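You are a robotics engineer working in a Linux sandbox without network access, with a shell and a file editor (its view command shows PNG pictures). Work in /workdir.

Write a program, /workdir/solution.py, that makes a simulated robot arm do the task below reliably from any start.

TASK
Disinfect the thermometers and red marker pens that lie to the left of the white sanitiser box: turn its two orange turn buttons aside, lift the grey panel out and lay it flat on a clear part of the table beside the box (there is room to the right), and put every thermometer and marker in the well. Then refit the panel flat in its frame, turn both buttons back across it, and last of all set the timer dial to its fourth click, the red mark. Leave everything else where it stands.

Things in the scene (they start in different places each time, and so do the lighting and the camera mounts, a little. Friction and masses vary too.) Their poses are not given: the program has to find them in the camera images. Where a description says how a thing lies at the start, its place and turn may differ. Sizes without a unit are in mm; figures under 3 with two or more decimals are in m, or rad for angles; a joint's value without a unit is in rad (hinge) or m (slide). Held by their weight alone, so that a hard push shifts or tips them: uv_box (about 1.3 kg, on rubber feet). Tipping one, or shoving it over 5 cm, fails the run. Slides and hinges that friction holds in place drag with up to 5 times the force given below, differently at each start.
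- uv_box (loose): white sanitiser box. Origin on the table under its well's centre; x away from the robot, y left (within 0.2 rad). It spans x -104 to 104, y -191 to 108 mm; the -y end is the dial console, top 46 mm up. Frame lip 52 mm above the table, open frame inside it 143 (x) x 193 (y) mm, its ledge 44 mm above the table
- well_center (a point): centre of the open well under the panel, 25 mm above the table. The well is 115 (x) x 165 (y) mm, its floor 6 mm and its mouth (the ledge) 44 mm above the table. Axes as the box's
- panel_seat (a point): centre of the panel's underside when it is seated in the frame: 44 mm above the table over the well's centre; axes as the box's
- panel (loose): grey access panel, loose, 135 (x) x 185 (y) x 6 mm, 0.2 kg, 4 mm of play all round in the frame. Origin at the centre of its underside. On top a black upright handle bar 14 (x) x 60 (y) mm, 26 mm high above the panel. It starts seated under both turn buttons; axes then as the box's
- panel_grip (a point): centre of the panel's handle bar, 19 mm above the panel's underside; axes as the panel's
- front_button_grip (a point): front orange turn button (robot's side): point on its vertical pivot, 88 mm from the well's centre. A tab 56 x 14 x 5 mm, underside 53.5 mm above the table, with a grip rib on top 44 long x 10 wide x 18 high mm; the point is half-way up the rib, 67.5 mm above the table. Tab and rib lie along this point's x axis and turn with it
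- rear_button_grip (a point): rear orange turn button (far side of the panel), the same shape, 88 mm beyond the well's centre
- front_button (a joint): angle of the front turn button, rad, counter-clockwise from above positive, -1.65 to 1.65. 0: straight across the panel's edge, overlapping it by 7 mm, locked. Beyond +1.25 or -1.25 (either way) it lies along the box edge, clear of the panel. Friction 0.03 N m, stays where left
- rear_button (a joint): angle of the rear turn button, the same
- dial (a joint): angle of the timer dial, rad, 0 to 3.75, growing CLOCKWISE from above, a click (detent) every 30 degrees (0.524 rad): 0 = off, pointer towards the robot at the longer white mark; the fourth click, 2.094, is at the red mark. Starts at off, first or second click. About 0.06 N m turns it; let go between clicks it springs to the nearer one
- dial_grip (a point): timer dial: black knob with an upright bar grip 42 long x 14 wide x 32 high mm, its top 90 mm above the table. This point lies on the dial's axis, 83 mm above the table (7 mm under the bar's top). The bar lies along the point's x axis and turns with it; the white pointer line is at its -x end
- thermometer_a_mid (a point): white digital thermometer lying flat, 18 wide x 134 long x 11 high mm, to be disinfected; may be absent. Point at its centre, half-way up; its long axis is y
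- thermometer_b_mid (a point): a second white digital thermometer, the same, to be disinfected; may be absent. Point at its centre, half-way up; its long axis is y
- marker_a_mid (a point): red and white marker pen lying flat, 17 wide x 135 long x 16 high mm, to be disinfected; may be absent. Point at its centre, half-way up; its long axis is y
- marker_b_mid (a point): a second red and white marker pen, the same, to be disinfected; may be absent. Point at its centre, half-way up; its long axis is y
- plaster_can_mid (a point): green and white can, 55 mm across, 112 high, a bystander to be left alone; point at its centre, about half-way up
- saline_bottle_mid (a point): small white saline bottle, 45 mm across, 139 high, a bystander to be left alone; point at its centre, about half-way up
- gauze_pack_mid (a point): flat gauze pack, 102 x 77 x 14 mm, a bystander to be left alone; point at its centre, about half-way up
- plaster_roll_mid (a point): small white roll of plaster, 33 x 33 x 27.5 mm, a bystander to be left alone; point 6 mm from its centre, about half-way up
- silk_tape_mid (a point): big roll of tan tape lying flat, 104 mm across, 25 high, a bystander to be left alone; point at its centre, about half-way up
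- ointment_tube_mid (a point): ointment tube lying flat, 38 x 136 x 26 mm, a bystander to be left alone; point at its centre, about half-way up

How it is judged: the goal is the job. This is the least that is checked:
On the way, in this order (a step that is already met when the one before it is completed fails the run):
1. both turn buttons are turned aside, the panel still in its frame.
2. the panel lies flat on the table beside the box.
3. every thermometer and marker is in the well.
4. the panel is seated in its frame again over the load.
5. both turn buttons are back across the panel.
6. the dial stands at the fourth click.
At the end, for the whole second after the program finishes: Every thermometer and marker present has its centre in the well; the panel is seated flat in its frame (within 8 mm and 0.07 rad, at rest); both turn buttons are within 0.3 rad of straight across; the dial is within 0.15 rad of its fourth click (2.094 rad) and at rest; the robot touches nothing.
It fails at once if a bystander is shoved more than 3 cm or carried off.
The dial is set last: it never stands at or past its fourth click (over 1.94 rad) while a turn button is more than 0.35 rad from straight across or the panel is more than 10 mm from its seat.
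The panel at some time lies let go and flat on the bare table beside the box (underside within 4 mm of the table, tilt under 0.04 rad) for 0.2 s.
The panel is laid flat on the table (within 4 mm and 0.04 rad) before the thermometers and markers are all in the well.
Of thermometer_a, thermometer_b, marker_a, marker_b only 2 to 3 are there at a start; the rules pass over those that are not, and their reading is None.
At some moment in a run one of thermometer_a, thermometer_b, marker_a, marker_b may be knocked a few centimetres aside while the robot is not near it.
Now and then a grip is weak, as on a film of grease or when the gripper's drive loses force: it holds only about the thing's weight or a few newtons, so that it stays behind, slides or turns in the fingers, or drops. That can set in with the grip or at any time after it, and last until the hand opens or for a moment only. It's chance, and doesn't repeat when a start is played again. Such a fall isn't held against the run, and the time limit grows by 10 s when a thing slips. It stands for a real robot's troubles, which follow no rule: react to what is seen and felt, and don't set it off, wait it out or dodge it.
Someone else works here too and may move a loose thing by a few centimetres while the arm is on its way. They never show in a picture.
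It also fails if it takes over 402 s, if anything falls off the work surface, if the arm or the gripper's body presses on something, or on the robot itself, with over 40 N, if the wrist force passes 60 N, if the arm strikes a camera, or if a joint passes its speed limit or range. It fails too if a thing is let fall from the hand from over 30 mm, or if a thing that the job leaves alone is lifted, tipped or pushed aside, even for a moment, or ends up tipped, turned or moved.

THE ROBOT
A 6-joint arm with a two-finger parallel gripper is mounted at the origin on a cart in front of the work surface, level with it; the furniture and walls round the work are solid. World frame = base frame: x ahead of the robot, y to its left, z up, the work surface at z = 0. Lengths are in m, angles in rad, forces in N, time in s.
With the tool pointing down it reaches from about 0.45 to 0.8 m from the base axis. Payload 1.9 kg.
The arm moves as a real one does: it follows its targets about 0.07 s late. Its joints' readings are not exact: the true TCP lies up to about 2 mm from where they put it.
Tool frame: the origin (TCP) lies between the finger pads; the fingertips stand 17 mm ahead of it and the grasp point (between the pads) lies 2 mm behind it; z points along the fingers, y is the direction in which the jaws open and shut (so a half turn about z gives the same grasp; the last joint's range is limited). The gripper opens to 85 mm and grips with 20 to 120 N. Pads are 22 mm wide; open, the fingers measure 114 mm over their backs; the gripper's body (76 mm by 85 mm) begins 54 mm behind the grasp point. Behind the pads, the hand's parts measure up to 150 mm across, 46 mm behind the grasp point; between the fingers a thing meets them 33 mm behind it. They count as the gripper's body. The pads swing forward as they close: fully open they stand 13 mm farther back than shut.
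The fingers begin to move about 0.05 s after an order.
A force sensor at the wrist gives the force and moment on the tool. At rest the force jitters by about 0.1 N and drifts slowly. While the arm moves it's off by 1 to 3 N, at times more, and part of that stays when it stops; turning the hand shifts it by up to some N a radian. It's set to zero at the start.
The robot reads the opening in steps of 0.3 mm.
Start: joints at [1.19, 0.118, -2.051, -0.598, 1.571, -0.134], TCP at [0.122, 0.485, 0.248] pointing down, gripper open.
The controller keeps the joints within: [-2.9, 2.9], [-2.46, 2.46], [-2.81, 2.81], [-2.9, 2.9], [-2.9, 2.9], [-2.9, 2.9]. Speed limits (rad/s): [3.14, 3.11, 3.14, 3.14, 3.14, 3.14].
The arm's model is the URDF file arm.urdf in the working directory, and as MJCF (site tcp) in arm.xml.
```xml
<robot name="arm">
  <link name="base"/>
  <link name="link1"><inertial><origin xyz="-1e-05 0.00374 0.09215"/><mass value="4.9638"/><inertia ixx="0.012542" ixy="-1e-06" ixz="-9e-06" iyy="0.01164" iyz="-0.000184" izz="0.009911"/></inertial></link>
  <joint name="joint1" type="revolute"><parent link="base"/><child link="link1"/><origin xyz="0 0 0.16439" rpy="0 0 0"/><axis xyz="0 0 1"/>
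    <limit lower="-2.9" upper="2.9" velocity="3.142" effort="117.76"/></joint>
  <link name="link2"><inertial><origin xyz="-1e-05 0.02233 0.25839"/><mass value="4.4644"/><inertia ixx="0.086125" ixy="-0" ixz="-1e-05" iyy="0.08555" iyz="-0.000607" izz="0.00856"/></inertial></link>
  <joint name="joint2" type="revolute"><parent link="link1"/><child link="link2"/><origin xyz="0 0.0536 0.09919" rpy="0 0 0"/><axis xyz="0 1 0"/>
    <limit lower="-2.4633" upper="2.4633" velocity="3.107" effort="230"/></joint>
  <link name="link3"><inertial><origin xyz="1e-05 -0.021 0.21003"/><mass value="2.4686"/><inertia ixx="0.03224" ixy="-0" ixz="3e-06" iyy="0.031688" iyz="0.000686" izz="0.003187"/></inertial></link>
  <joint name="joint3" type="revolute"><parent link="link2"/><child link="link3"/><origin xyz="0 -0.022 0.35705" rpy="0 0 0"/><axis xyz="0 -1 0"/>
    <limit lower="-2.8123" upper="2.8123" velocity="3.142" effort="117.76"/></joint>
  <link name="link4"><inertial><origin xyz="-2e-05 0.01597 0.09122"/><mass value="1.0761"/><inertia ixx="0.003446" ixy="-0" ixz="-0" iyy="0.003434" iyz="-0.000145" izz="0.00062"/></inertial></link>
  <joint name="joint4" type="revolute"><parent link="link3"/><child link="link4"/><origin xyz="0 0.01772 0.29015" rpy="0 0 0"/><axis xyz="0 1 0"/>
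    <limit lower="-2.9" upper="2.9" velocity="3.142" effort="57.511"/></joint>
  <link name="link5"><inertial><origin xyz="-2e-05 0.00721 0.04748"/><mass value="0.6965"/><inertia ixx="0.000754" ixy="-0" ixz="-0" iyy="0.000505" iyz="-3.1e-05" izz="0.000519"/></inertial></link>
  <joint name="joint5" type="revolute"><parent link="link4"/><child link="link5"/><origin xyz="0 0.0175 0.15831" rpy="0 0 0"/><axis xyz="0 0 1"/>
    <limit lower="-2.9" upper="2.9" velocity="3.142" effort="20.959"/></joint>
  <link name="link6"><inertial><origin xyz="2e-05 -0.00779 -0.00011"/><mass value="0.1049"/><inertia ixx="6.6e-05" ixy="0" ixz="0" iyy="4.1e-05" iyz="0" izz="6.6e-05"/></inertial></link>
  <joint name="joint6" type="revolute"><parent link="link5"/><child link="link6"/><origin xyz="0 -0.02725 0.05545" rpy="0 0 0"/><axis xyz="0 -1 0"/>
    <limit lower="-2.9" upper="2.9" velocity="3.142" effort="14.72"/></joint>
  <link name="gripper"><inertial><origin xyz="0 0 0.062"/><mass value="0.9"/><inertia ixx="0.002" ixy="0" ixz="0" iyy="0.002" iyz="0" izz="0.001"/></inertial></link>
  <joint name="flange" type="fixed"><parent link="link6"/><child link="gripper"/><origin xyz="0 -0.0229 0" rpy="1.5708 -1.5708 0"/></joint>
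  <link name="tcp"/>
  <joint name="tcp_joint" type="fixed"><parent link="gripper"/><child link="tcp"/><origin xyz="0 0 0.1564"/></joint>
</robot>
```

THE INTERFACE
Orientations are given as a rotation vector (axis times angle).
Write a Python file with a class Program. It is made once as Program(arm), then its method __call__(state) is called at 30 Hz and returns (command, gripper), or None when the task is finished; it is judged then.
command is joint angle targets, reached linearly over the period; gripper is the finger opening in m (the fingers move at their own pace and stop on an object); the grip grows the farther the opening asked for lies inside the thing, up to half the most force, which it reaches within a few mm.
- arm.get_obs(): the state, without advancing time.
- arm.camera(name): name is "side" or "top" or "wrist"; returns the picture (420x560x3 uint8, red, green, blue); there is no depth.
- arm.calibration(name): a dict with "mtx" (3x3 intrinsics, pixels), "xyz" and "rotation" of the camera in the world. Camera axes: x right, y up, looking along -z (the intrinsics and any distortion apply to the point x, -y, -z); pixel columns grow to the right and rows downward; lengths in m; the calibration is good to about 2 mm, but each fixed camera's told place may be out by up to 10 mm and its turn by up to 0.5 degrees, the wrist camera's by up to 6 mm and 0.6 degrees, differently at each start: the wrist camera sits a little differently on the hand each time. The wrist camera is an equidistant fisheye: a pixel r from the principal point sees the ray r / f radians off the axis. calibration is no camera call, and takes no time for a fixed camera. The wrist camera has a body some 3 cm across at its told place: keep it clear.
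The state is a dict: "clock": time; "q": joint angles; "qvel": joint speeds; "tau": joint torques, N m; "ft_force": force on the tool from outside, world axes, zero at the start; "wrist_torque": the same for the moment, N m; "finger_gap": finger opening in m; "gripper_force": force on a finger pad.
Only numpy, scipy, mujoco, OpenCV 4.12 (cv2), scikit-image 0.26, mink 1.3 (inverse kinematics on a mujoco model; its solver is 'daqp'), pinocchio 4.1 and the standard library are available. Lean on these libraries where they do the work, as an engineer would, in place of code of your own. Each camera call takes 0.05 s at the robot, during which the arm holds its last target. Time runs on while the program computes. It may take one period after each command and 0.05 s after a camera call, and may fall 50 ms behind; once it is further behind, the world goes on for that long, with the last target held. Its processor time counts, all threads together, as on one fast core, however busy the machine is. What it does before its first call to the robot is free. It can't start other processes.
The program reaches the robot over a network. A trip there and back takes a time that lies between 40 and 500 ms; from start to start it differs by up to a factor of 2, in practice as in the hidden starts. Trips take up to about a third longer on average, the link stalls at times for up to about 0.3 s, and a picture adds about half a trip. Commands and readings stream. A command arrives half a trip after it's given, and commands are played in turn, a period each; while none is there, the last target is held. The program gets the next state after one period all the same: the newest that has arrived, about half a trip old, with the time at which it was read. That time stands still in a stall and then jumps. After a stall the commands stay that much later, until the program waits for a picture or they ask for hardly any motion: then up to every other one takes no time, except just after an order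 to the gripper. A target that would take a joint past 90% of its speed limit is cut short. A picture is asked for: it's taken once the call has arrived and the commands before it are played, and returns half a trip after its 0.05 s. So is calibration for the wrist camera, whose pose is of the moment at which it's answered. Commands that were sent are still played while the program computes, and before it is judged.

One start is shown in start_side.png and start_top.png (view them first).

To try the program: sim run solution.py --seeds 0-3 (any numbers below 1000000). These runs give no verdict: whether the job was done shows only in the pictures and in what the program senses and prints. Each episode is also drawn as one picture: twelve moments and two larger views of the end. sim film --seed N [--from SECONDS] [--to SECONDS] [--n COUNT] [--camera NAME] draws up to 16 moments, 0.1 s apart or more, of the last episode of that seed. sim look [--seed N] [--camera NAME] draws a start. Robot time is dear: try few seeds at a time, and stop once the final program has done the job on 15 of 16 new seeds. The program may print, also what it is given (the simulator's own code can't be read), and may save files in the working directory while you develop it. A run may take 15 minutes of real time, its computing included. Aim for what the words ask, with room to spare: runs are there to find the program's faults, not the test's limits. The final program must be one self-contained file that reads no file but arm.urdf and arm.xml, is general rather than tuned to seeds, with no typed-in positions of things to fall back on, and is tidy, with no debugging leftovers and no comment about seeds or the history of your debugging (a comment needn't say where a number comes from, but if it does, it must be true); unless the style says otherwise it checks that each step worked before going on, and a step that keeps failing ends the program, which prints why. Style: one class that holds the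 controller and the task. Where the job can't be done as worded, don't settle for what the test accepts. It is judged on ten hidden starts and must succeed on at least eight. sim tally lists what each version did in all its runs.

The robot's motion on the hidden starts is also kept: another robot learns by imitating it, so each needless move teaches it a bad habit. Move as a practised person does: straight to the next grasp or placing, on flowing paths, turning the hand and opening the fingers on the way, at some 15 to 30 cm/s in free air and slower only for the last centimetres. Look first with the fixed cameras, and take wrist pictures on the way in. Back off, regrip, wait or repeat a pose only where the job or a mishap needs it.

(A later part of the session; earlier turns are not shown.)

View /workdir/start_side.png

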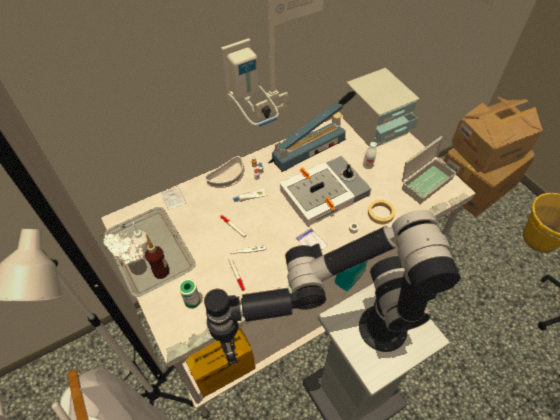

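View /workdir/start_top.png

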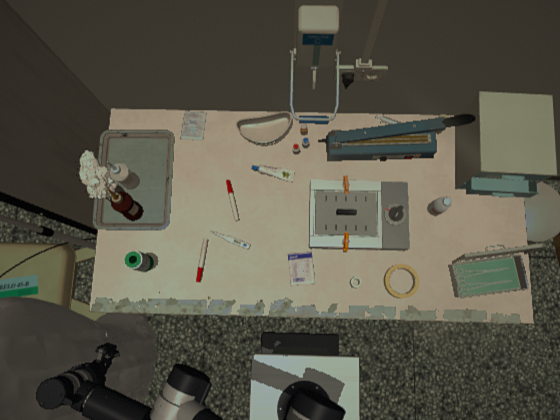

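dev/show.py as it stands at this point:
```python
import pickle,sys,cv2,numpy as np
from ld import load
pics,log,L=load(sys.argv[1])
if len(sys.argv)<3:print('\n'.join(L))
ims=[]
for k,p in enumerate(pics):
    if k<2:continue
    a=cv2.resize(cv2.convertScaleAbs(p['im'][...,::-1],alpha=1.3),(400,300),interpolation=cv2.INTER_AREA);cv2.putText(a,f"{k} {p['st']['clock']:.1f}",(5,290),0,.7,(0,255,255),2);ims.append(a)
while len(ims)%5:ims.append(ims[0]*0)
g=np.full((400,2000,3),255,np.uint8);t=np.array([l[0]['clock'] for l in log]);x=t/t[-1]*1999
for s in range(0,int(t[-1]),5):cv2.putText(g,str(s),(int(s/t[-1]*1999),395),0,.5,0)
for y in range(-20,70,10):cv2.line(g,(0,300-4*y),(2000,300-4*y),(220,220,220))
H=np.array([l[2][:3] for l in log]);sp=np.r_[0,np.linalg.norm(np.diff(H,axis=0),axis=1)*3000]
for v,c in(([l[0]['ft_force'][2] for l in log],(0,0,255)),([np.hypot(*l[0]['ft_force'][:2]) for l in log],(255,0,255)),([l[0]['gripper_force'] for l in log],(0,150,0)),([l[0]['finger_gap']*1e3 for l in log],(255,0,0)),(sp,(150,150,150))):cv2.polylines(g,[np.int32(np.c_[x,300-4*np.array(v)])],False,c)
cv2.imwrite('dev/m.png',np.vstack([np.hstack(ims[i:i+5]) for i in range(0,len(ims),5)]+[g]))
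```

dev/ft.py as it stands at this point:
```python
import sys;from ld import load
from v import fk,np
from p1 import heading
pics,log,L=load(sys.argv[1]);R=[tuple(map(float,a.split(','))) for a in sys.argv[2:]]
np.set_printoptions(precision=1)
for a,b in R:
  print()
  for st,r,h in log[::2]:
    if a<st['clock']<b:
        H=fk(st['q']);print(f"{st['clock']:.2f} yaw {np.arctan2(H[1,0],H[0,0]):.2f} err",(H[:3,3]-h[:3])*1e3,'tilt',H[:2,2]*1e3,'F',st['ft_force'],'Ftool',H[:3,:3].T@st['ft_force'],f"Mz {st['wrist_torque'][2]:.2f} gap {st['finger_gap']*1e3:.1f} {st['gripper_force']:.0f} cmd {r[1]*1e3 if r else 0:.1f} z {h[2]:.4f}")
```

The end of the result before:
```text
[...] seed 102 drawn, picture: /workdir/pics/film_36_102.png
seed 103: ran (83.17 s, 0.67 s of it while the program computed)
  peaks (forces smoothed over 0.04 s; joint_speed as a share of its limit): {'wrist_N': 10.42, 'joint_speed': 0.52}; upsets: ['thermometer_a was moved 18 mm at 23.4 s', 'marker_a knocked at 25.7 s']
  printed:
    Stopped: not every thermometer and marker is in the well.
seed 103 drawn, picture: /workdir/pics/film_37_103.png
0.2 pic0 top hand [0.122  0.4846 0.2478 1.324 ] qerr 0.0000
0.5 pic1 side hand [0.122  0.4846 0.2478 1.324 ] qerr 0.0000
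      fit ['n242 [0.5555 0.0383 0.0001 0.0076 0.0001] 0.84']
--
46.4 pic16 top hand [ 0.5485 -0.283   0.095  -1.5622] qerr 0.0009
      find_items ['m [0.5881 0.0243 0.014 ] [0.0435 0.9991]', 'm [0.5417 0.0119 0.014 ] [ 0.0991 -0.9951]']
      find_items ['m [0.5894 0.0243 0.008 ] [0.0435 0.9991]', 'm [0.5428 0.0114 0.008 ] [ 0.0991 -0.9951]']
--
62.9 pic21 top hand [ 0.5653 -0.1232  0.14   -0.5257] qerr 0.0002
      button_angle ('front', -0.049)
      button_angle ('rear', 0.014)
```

```bash
cd /workdir; python3 dev/show.py 103 | grep -v ' fit' | sed -n '/pic7 /,$p' | cut -c1-220; cp dev/m.png dev/m2.png; python3 dev/show.py 102 | grep -v ' fit' | cut -c1-220; python3 dev/ft.py 102 30.7,32; python3 -c "
import cv2,numpy as np
a=cv2.imread('dev/m.png');cv2.imwrite('dev/m.png',np.vstack([a,cv2.resize(cv2.imread('pics/film_36_102.png')[675:],(2000,750))]))"
```

View /workdir/dev/m.png

View /workdir/dev/m2.png

```text
24.9 pic7 wrist hand [ 0.5169  0.2794  0.095  -0.7679] qerr 0.0016
      find_items ['m [0.651  0.2982 0.008 ] [-0.2507  0.9681]']
26.4 pic8 wrist hand [ 0.4953  0.3003  0.22   -0.7679] qerr 0.0010
      find_items ['t [0.546  0.2365 0.0115] [-0.7193  0.6947]', 'm [0.661  0.2665 0.014 ] [-0.2575  0.9663]', 'm [0.4108 0.3853 0.014 ] [-0.6897 -0.7241]']
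      find_items ['t [0.546  0.2365 0.0115] [-0.7193  0.6947]', 'm [0.661  0.2665 0.014 ] [-0.2575  0.9663]', 'm [0.4108 0.3853 0.014 ] [-0.6897 -0.7241]']
      find_items ['t [0.5451 0.2368 0.0055] [-0.7193  0.6947]', 'm [0.6627 0.2674 0.008 ] [-0.2575  0.9663]', 'm [0.4079 0.3874 0.008 ] [-0.6897 -0.7241]']
31.0 pic9 wrist hand [ 0.5121 -0.0646  0.125  -1.4335] qerr 0.0006
      find_items []
35.2 pic10 wrist hand [ 0.6423  0.3231  0.095  -1.3989] qerr 0.0015
      find_items []
36.7 pic11 wrist hand [ 0.6371  0.3527  0.22   -1.3989] qerr 0.0020
      find_items ['m [0.4118 0.3897 0.014 ] [-0.6398 -0.7685]']
      find_items ['m [0.4118 0.3897 0.014 ] [-0.6398 -0.7685]']
39.5 pic12 wrist hand [0.3922 0.364  0.095  0.8094] qerr 0.0011
      find_items ['m [0.6406 0.3559 0.008 ] [ 0.1521 -0.9884]']
41.0 pic13 wrist hand [0.3715 0.3423 0.22   0.8094] qerr 0.0012
      find_items ['m [0.6572 0.264  0.014 ] [-0.2436  0.9699]', 'm [0.4088 0.3886 0.014 ] [-0.6235 -0.7818]']
      find_items ['m [0.6572 0.264  0.014 ] [-0.2436  0.9699]', 'm [0.4088 0.3886 0.014 ] [-0.6235 -0.7818]']
      find_items ['m [0.6614 0.2622 0.008 ] [-0.2436  0.9699]', 'm [0.4082 0.3876 0.008 ] [-0.6235 -0.7818]']
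46.5 pic14 wrist hand [ 0.5632 -0.0574  0.125  -1.4338] qerr 0.0022
      find_items ['t [ 0.5099 -0.1011  0.0115] [-0.1219  0.9925]']
49.5 pic15 wrist hand [ 0.536  -0.0864  0.165  -1.4346] qerr 0.0016
      find_items ['t [ 0.5097 -0.1008  0.0115] [-0.1219  0.9925]', 'm [ 0.564  -0.0911  0.014 ] [-0.1865  0.9825]']
      find_items ['t [ 0.5097 -0.1008  0.0115] [-0.1219  0.9925]', 'm [ 0.564  -0.0911  0.014 ] [-0.1865  0.9825]']
52.0 pic16 wrist hand [ 0.5521 -0.4142  0.095  -1.4226] qerr 0.0022
52.5 pic17 top hand [ 0.5521 -0.4142  0.095  -1.4226] qerr 0.0004
      find_items ['t [ 0.5543 -0.041   0.0115] [-0.9781 -0.2079]', 'm [0.6552 0.2628 0.014 ] [-0.1522  0.9884]', 'm [ 0.5638 -0.0978  0.014 ] [-0.1568  0.9876]']
      find_items ['t [ 0.5564 -0.0511  0.0055] [-0.9998 -0.0175]', 'm [0.6569 0.2639 0.008 ] [-0.1522  0.9884]', 'm [ 0.5664 -0.098   0.008 ] [-0.1864  0.9825]']
56.5 pic18 wrist hand [ 0.6477  0.3232  0.22   -1.418 ] qerr 0.0021
      find_items []
      find_items []
59.1 pic19 wrist hand [ 0.5359 -0.0862  0.165  -1.4343] qerr 0.0012
      find_items ['t [ 0.51   -0.1008  0.0115] [-0.1219  0.9925]', 'm [ 0.5625 -0.0907  0.014 ] [-0.1382  0.9904]']
      find_items ['t [ 0.51   -0.1008  0.0115] [-0.1219  0.9925]', 'm [ 0.5625 -0.0907  0.014 ] [-0.1382  0.9904]']
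61.5 pic20 wrist hand [ 0.5518 -0.4137  0.095  -1.4221] qerr 0.0031
62.0 pic21 top hand [ 0.5518 -0.4137  0.095  -1.4221] qerr 0.0006
      find_items ['t [ 0.5547 -0.0436  0.0115] [-0.9877 -0.1564]', 'm [0.6557 0.263  0.014 ] [-0.1611  0.9869]', 'm [ 0.5637 -0.0977  0.014 ] [-0.1534  0.9882]']
      find_items ['t [ 0.556  -0.0458  0.0055] [-0.9925 -0.1219]', 'm [0.6573 0.2642 0.008 ] [-0.1611  0.9869]', 'm [ 0.565  -0.0982  0.008 ] [-0.1534  0.9882]']
66.2 pic22 wrist hand [ 0.6477  0.3234  0.22   -1.409 ] qerr 0.0016
      find_items []
      find_items []
69.0 pic23 wrist hand [ 0.536  -0.0862  0.165  -1.434 ] qerr 0.0006
      find_items ['t [ 0.5101 -0.1006  0.0115] [-0.1219  0.9925]', 'm [ 0.5642 -0.091   0.014 ] [-0.1807  0.9835]']
      find_items ['t [ 0.5101 -0.1006  0.0115] [-0.1219  0.9925]', 'm [ 0.5642 -0.091   0.014 ] [-0.1807  0.9835]']
71.3 pic24 wrist hand [ 0.5522 -0.4142  0.095  -1.4217] qerr 0.0024
71.9 pic25 top hand [ 0.5522 -0.4142  0.095  -1.4217] qerr 0.0008
      find_items ['t [ 0.5542 -0.0411  0.0115] [-0.9781 -0.2079]', 'm [0.6552 0.2628 0.014 ] [-0.1522  0.9884]', 'm [ 0.5651 -0.0976  0.014 ] [-0.1864  0.9825]']
      find_items ['t [ 0.5552 -0.0415  0.0055] [-0.9781 -0.2079]', 'm [0.6569 0.2639 0.008 ] [-0.1522  0.9884]', 'm [ 0.5664 -0.098   0.008 ] [-0.1864  0.9825]']
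76.0 pic26 wrist hand [ 0.6477  0.3232  0.22   -1.418 ] qerr 0.0017
      find_items []
      find_items []
78.7 pic27 wrist hand [ 0.5361 -0.0861  0.165  -1.4337] qerr 0.0014
      find_items ['t [ 0.5098 -0.1008  0.0115] [-0.1219  0.9925]', 'm [ 0.5642 -0.0907  0.014 ] [-0.1863  0.9825]']
      find_items ['t [ 0.5098 -0.1008  0.0115] [-0.1219  0.9925]', 'm [ 0.5642 -0.0907  0.014 ] [-0.1863  0.9825]']
81.2 pic28 wrist hand [ 0.5521 -0.414   0.095  -1.4222] qerr 0.0024
81.7 pic29 top hand [ 0.5521 -0.414   0.095  -1.4222] qerr 0.0006
      find_items ['t [ 0.554  -0.0403  0.0115] [-0.9744 -0.225 ]', 'm [0.6552 0.2628 0.014 ] [-0.1522  0.9884]', 'm [ 0.5638 -0.0978  0.014 ] [-0.1568  0.9876]']
      find_items ['t [ 0.555  -0.0407  0.0055] [-0.9744 -0.225 ]', 'm [0.6569 0.2639 0.008 ] [-0.1522  0.9884]', 'm [ 0.565  -0.0982  0.008 ] [-0.1568  0.9876]']
0.3 pic0 top hand [0.122  0.4846 0.2478 1.324 ] qerr 0.0000
0.7 pic1 side hand [0.122  0.4846 0.2478 1.324 ] qerr 0.0000
      button_angle ('front', 0.19)
      button_angle ('rear', 0.216)
      find_items ['t [0.6761 0.1814 0.0055] [ 0.6428 -0.766 ]', 'm [0.5668 0.5865 0.008 ] [0.6835 0.73  ]', 'm [0.3765 0.3568 0.008 ] [-0.979  -0.2041]']
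4.5 pic2 wrist hand [0.4595 0.0283 0.16   0.1084] qerr 0.0008
      button_angle ('front', 0.187)
      button_angle ('rear', 0.277)
10.0 pic3 wrist hand [0.6128 0.0086 0.125  0.1892] qerr 0.0027
      button_angle ('front', None)
      button_angle ('rear', 0.195)
14.4 pic4 wrist hand [ 0.5252  0.0161  0.139  -1.6584] qerr 0.0028
      button_angle ('front', -1.489)
      button_angle ('rear', -1.467)
18.8 pic5 wrist hand [ 0.5475 -0.3069  0.051  -1.5019] qerr 0.0013
20.3 pic6 wrist hand [ 0.5477 -0.3073  0.028  -1.5017] qerr 0.0006
23.6 pic7 wrist hand [ 0.6734  0.1678  0.095  -0.8727] qerr 0.0014
      find_items ['t [0.6412 0.1834 0.0055] [ 0.6428 -0.766 ]']
27.1 pic8 wrist hand [ 0.5071  0.0532  0.125  -1.6566] qerr 0.0021
      find_items []

30.72 yaw -0.22 err [-10.5 -90.9   2.5] tilt [5.1 2.6] F [0.3 0.6 0.3] Ftool [ 0.1 -0.7 -0.3] Mz -0.00 gap 35.9 0 cmd 36.0 z 0.1115
30.78 yaw -0.15 err [-10.5 -90.9   2.5] tilt [5.  2.7] F [ 0.5  1.5 -0.2] Ftool [ 0.3 -1.6  0.2] Mz 0.02 gap 35.9 0 cmd 36.0 z 0.1115
30.83 yaw -0.10 err [-11.  -95.    2.5] tilt [5.  2.9] F [-0.5  0.7 -0.2] Ftool [-0.6 -0.6  0.2] Mz 0.01 gap 35.9 0 cmd 36.0 z 0.1115
30.90 yaw -0.04 err [-11.1 -96.4   2.5] tilt [5. 3.] F [-0.1 -1.  -0.6] Ftool [-0.1  1.   0.6] Mz -0.00 gap 35.9 0 cmd 36.0 z 0.1115
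30.97 yaw 0.02 err [-11.3 -97.1   2.5] tilt [4.5 2.8] F [-0.2  1.  -0.2] Ftool [-0.2 -1.   0.2] Mz 0.00 gap 35.9 0 cmd 36.0 z 0.1115
31.05 yaw 0.11 err [-10.7 -93.    2.6] tilt [4.6 3. ] F [-0.3  1.5 -0.7] Ftool [-0.1 -1.6  0.7] Mz -0.01 gap 35.9 0 cmd 36.0 z 0.1115
31.12 yaw 0.17 err [-10.7 -92.9   2.7] tilt [4.6 3.1] F [-0.3  1.  -0.5] Ftool [-0.1 -1.   0.5] Mz -0.01 gap 35.9 0 cmd 36.0 z 0.1115
31.18 yaw 0.24 err [-10.7 -92.9   2.6] tilt [4.5 3.1] F [-0.8 -0.4  0.1] Ftool [-0.9  0.2 -0.1] Mz 0.01 gap 35.9 0 cmd 36.0 z 0.1115
```

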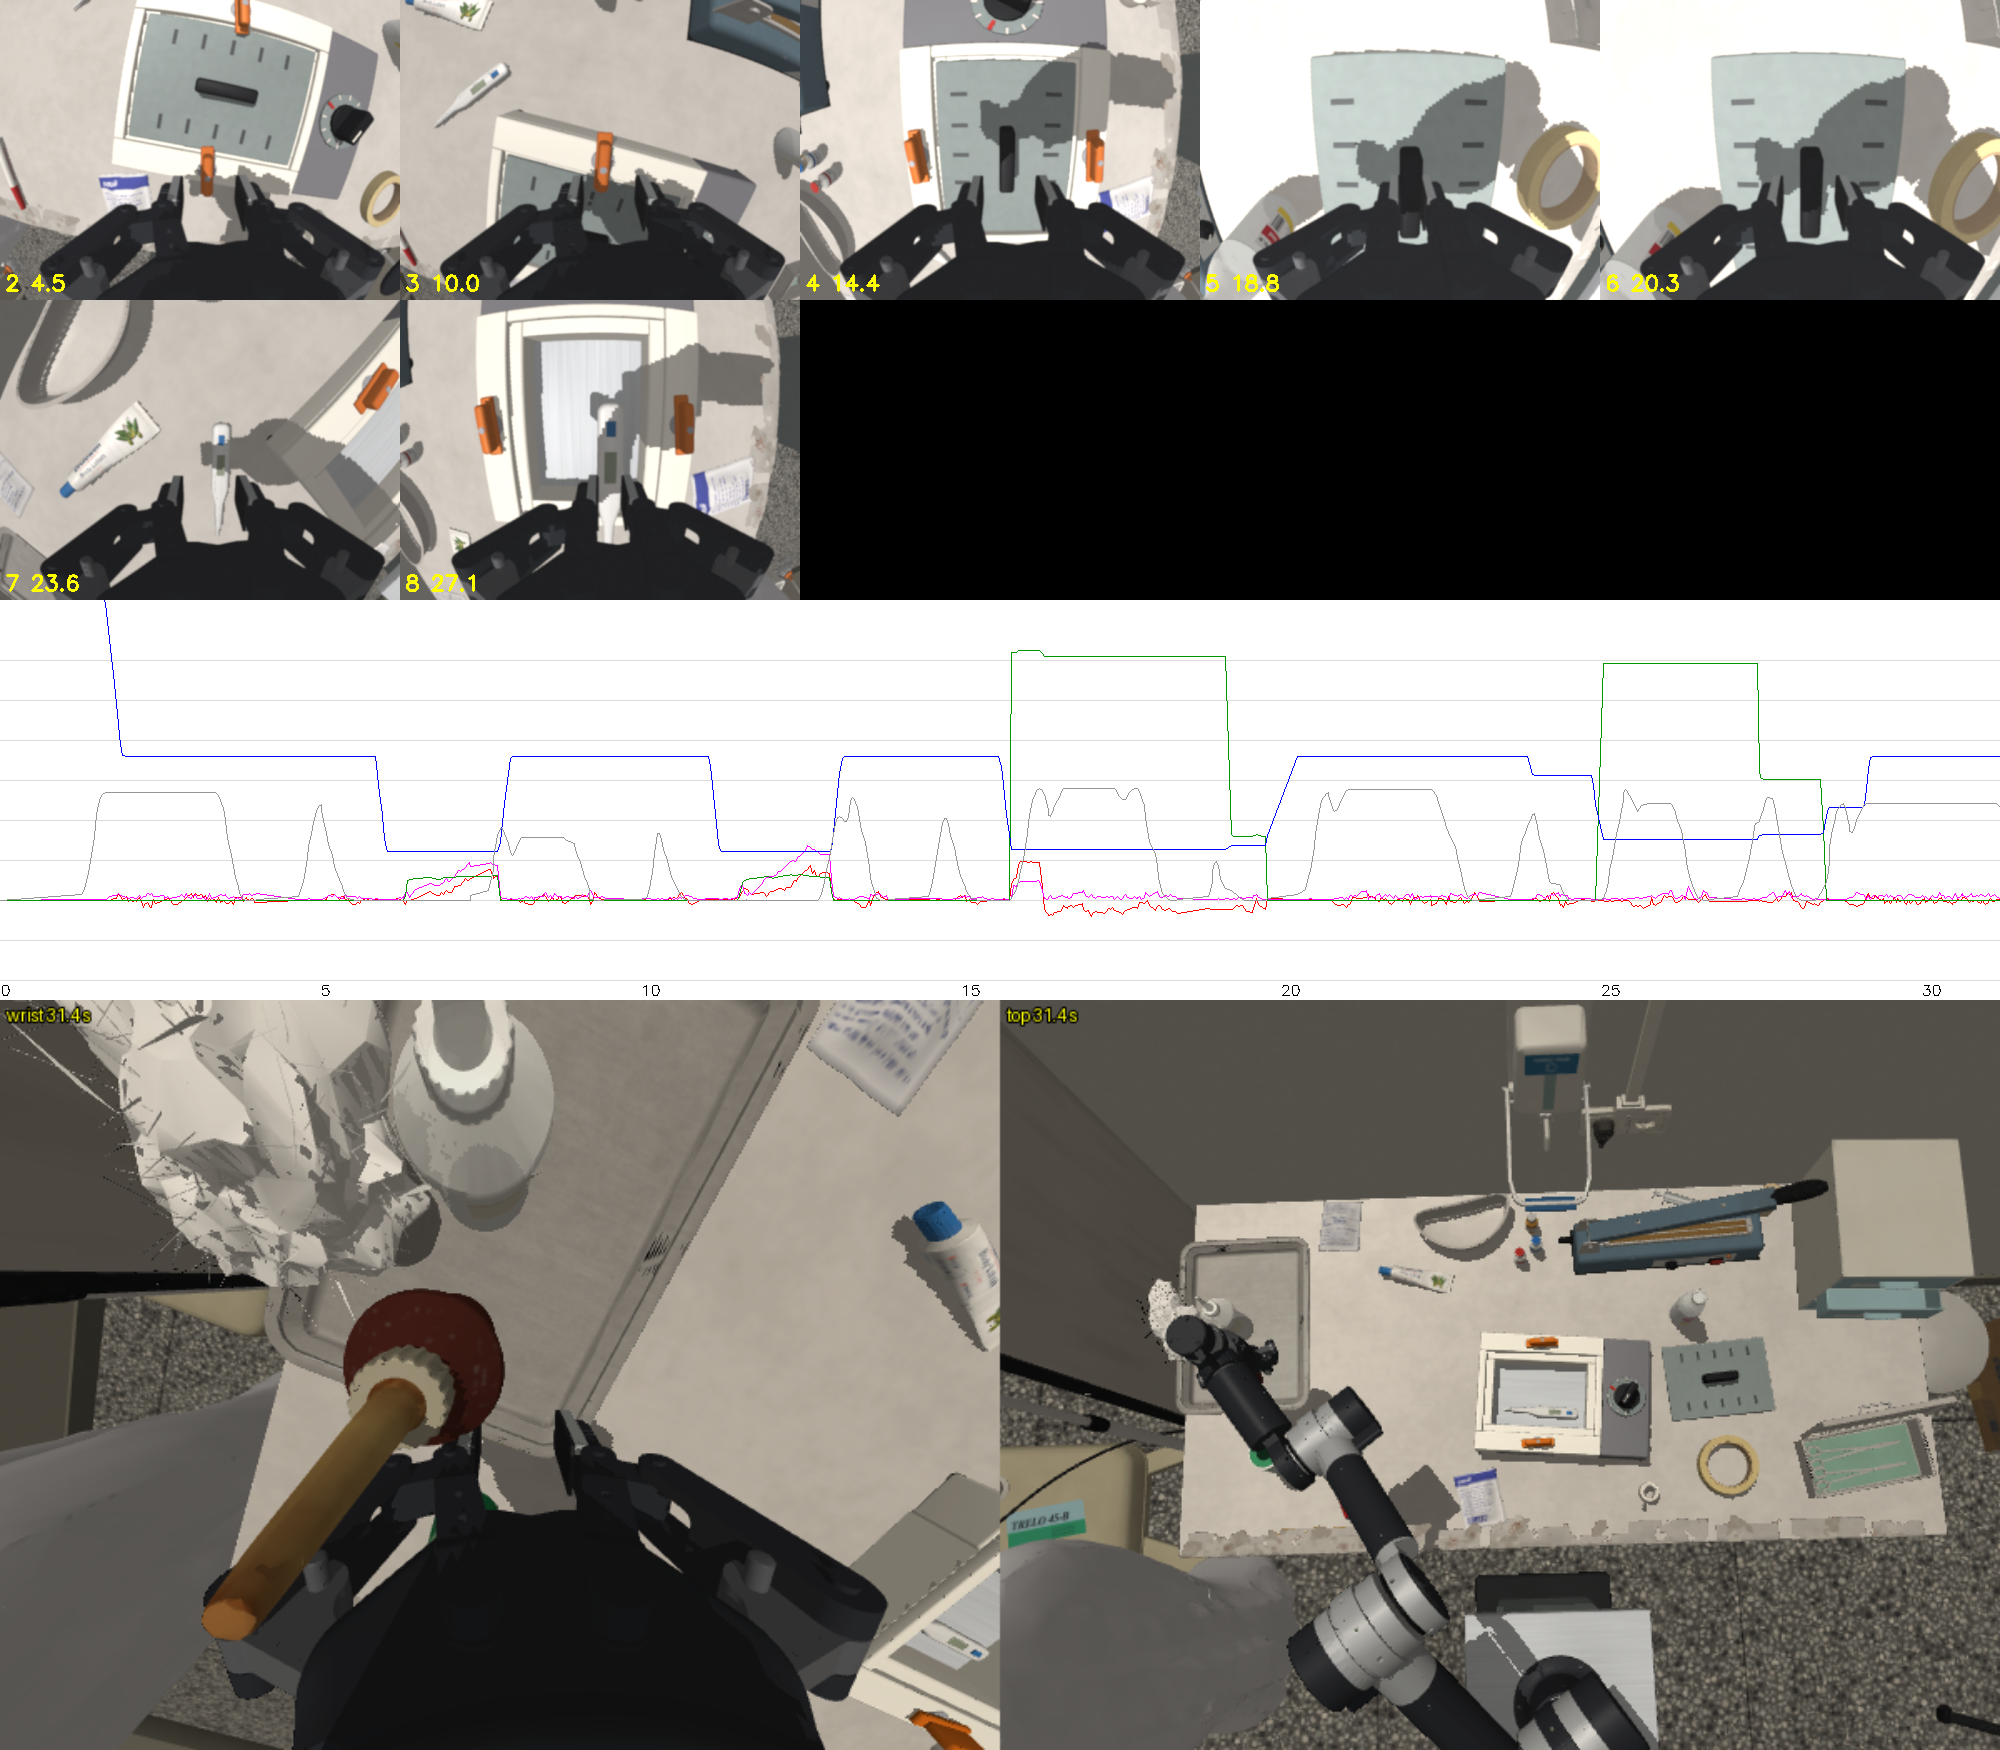

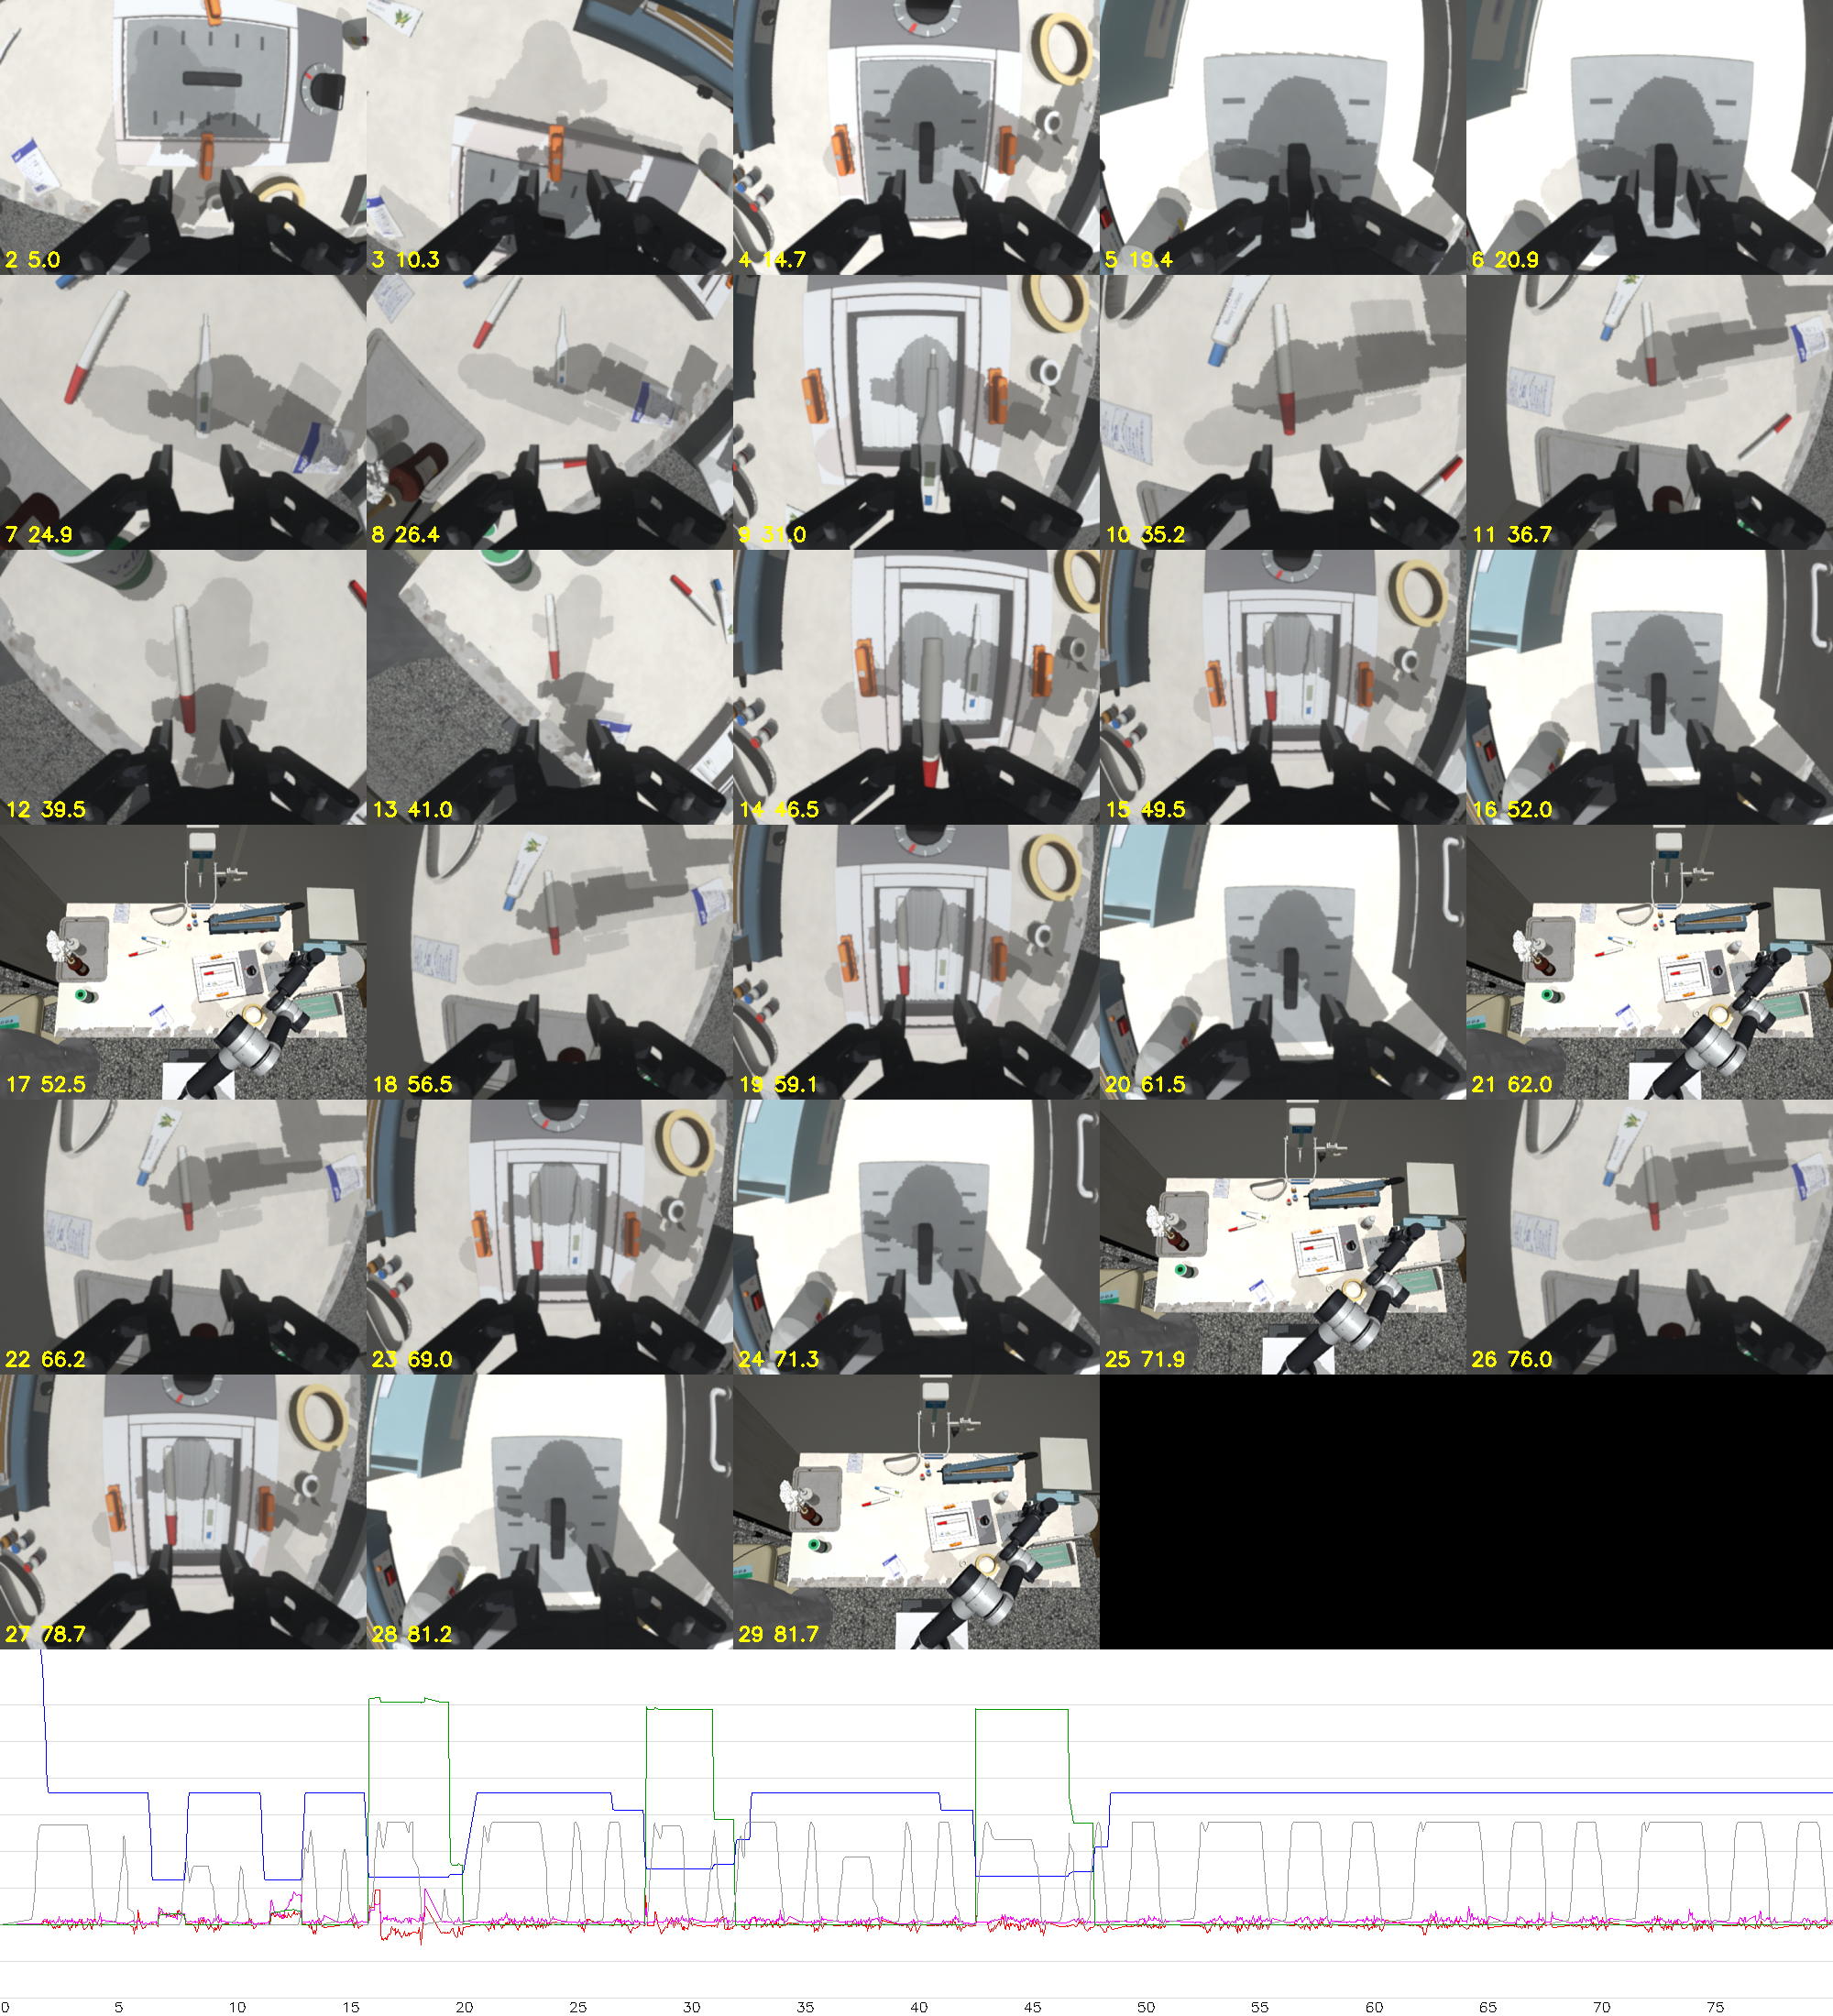

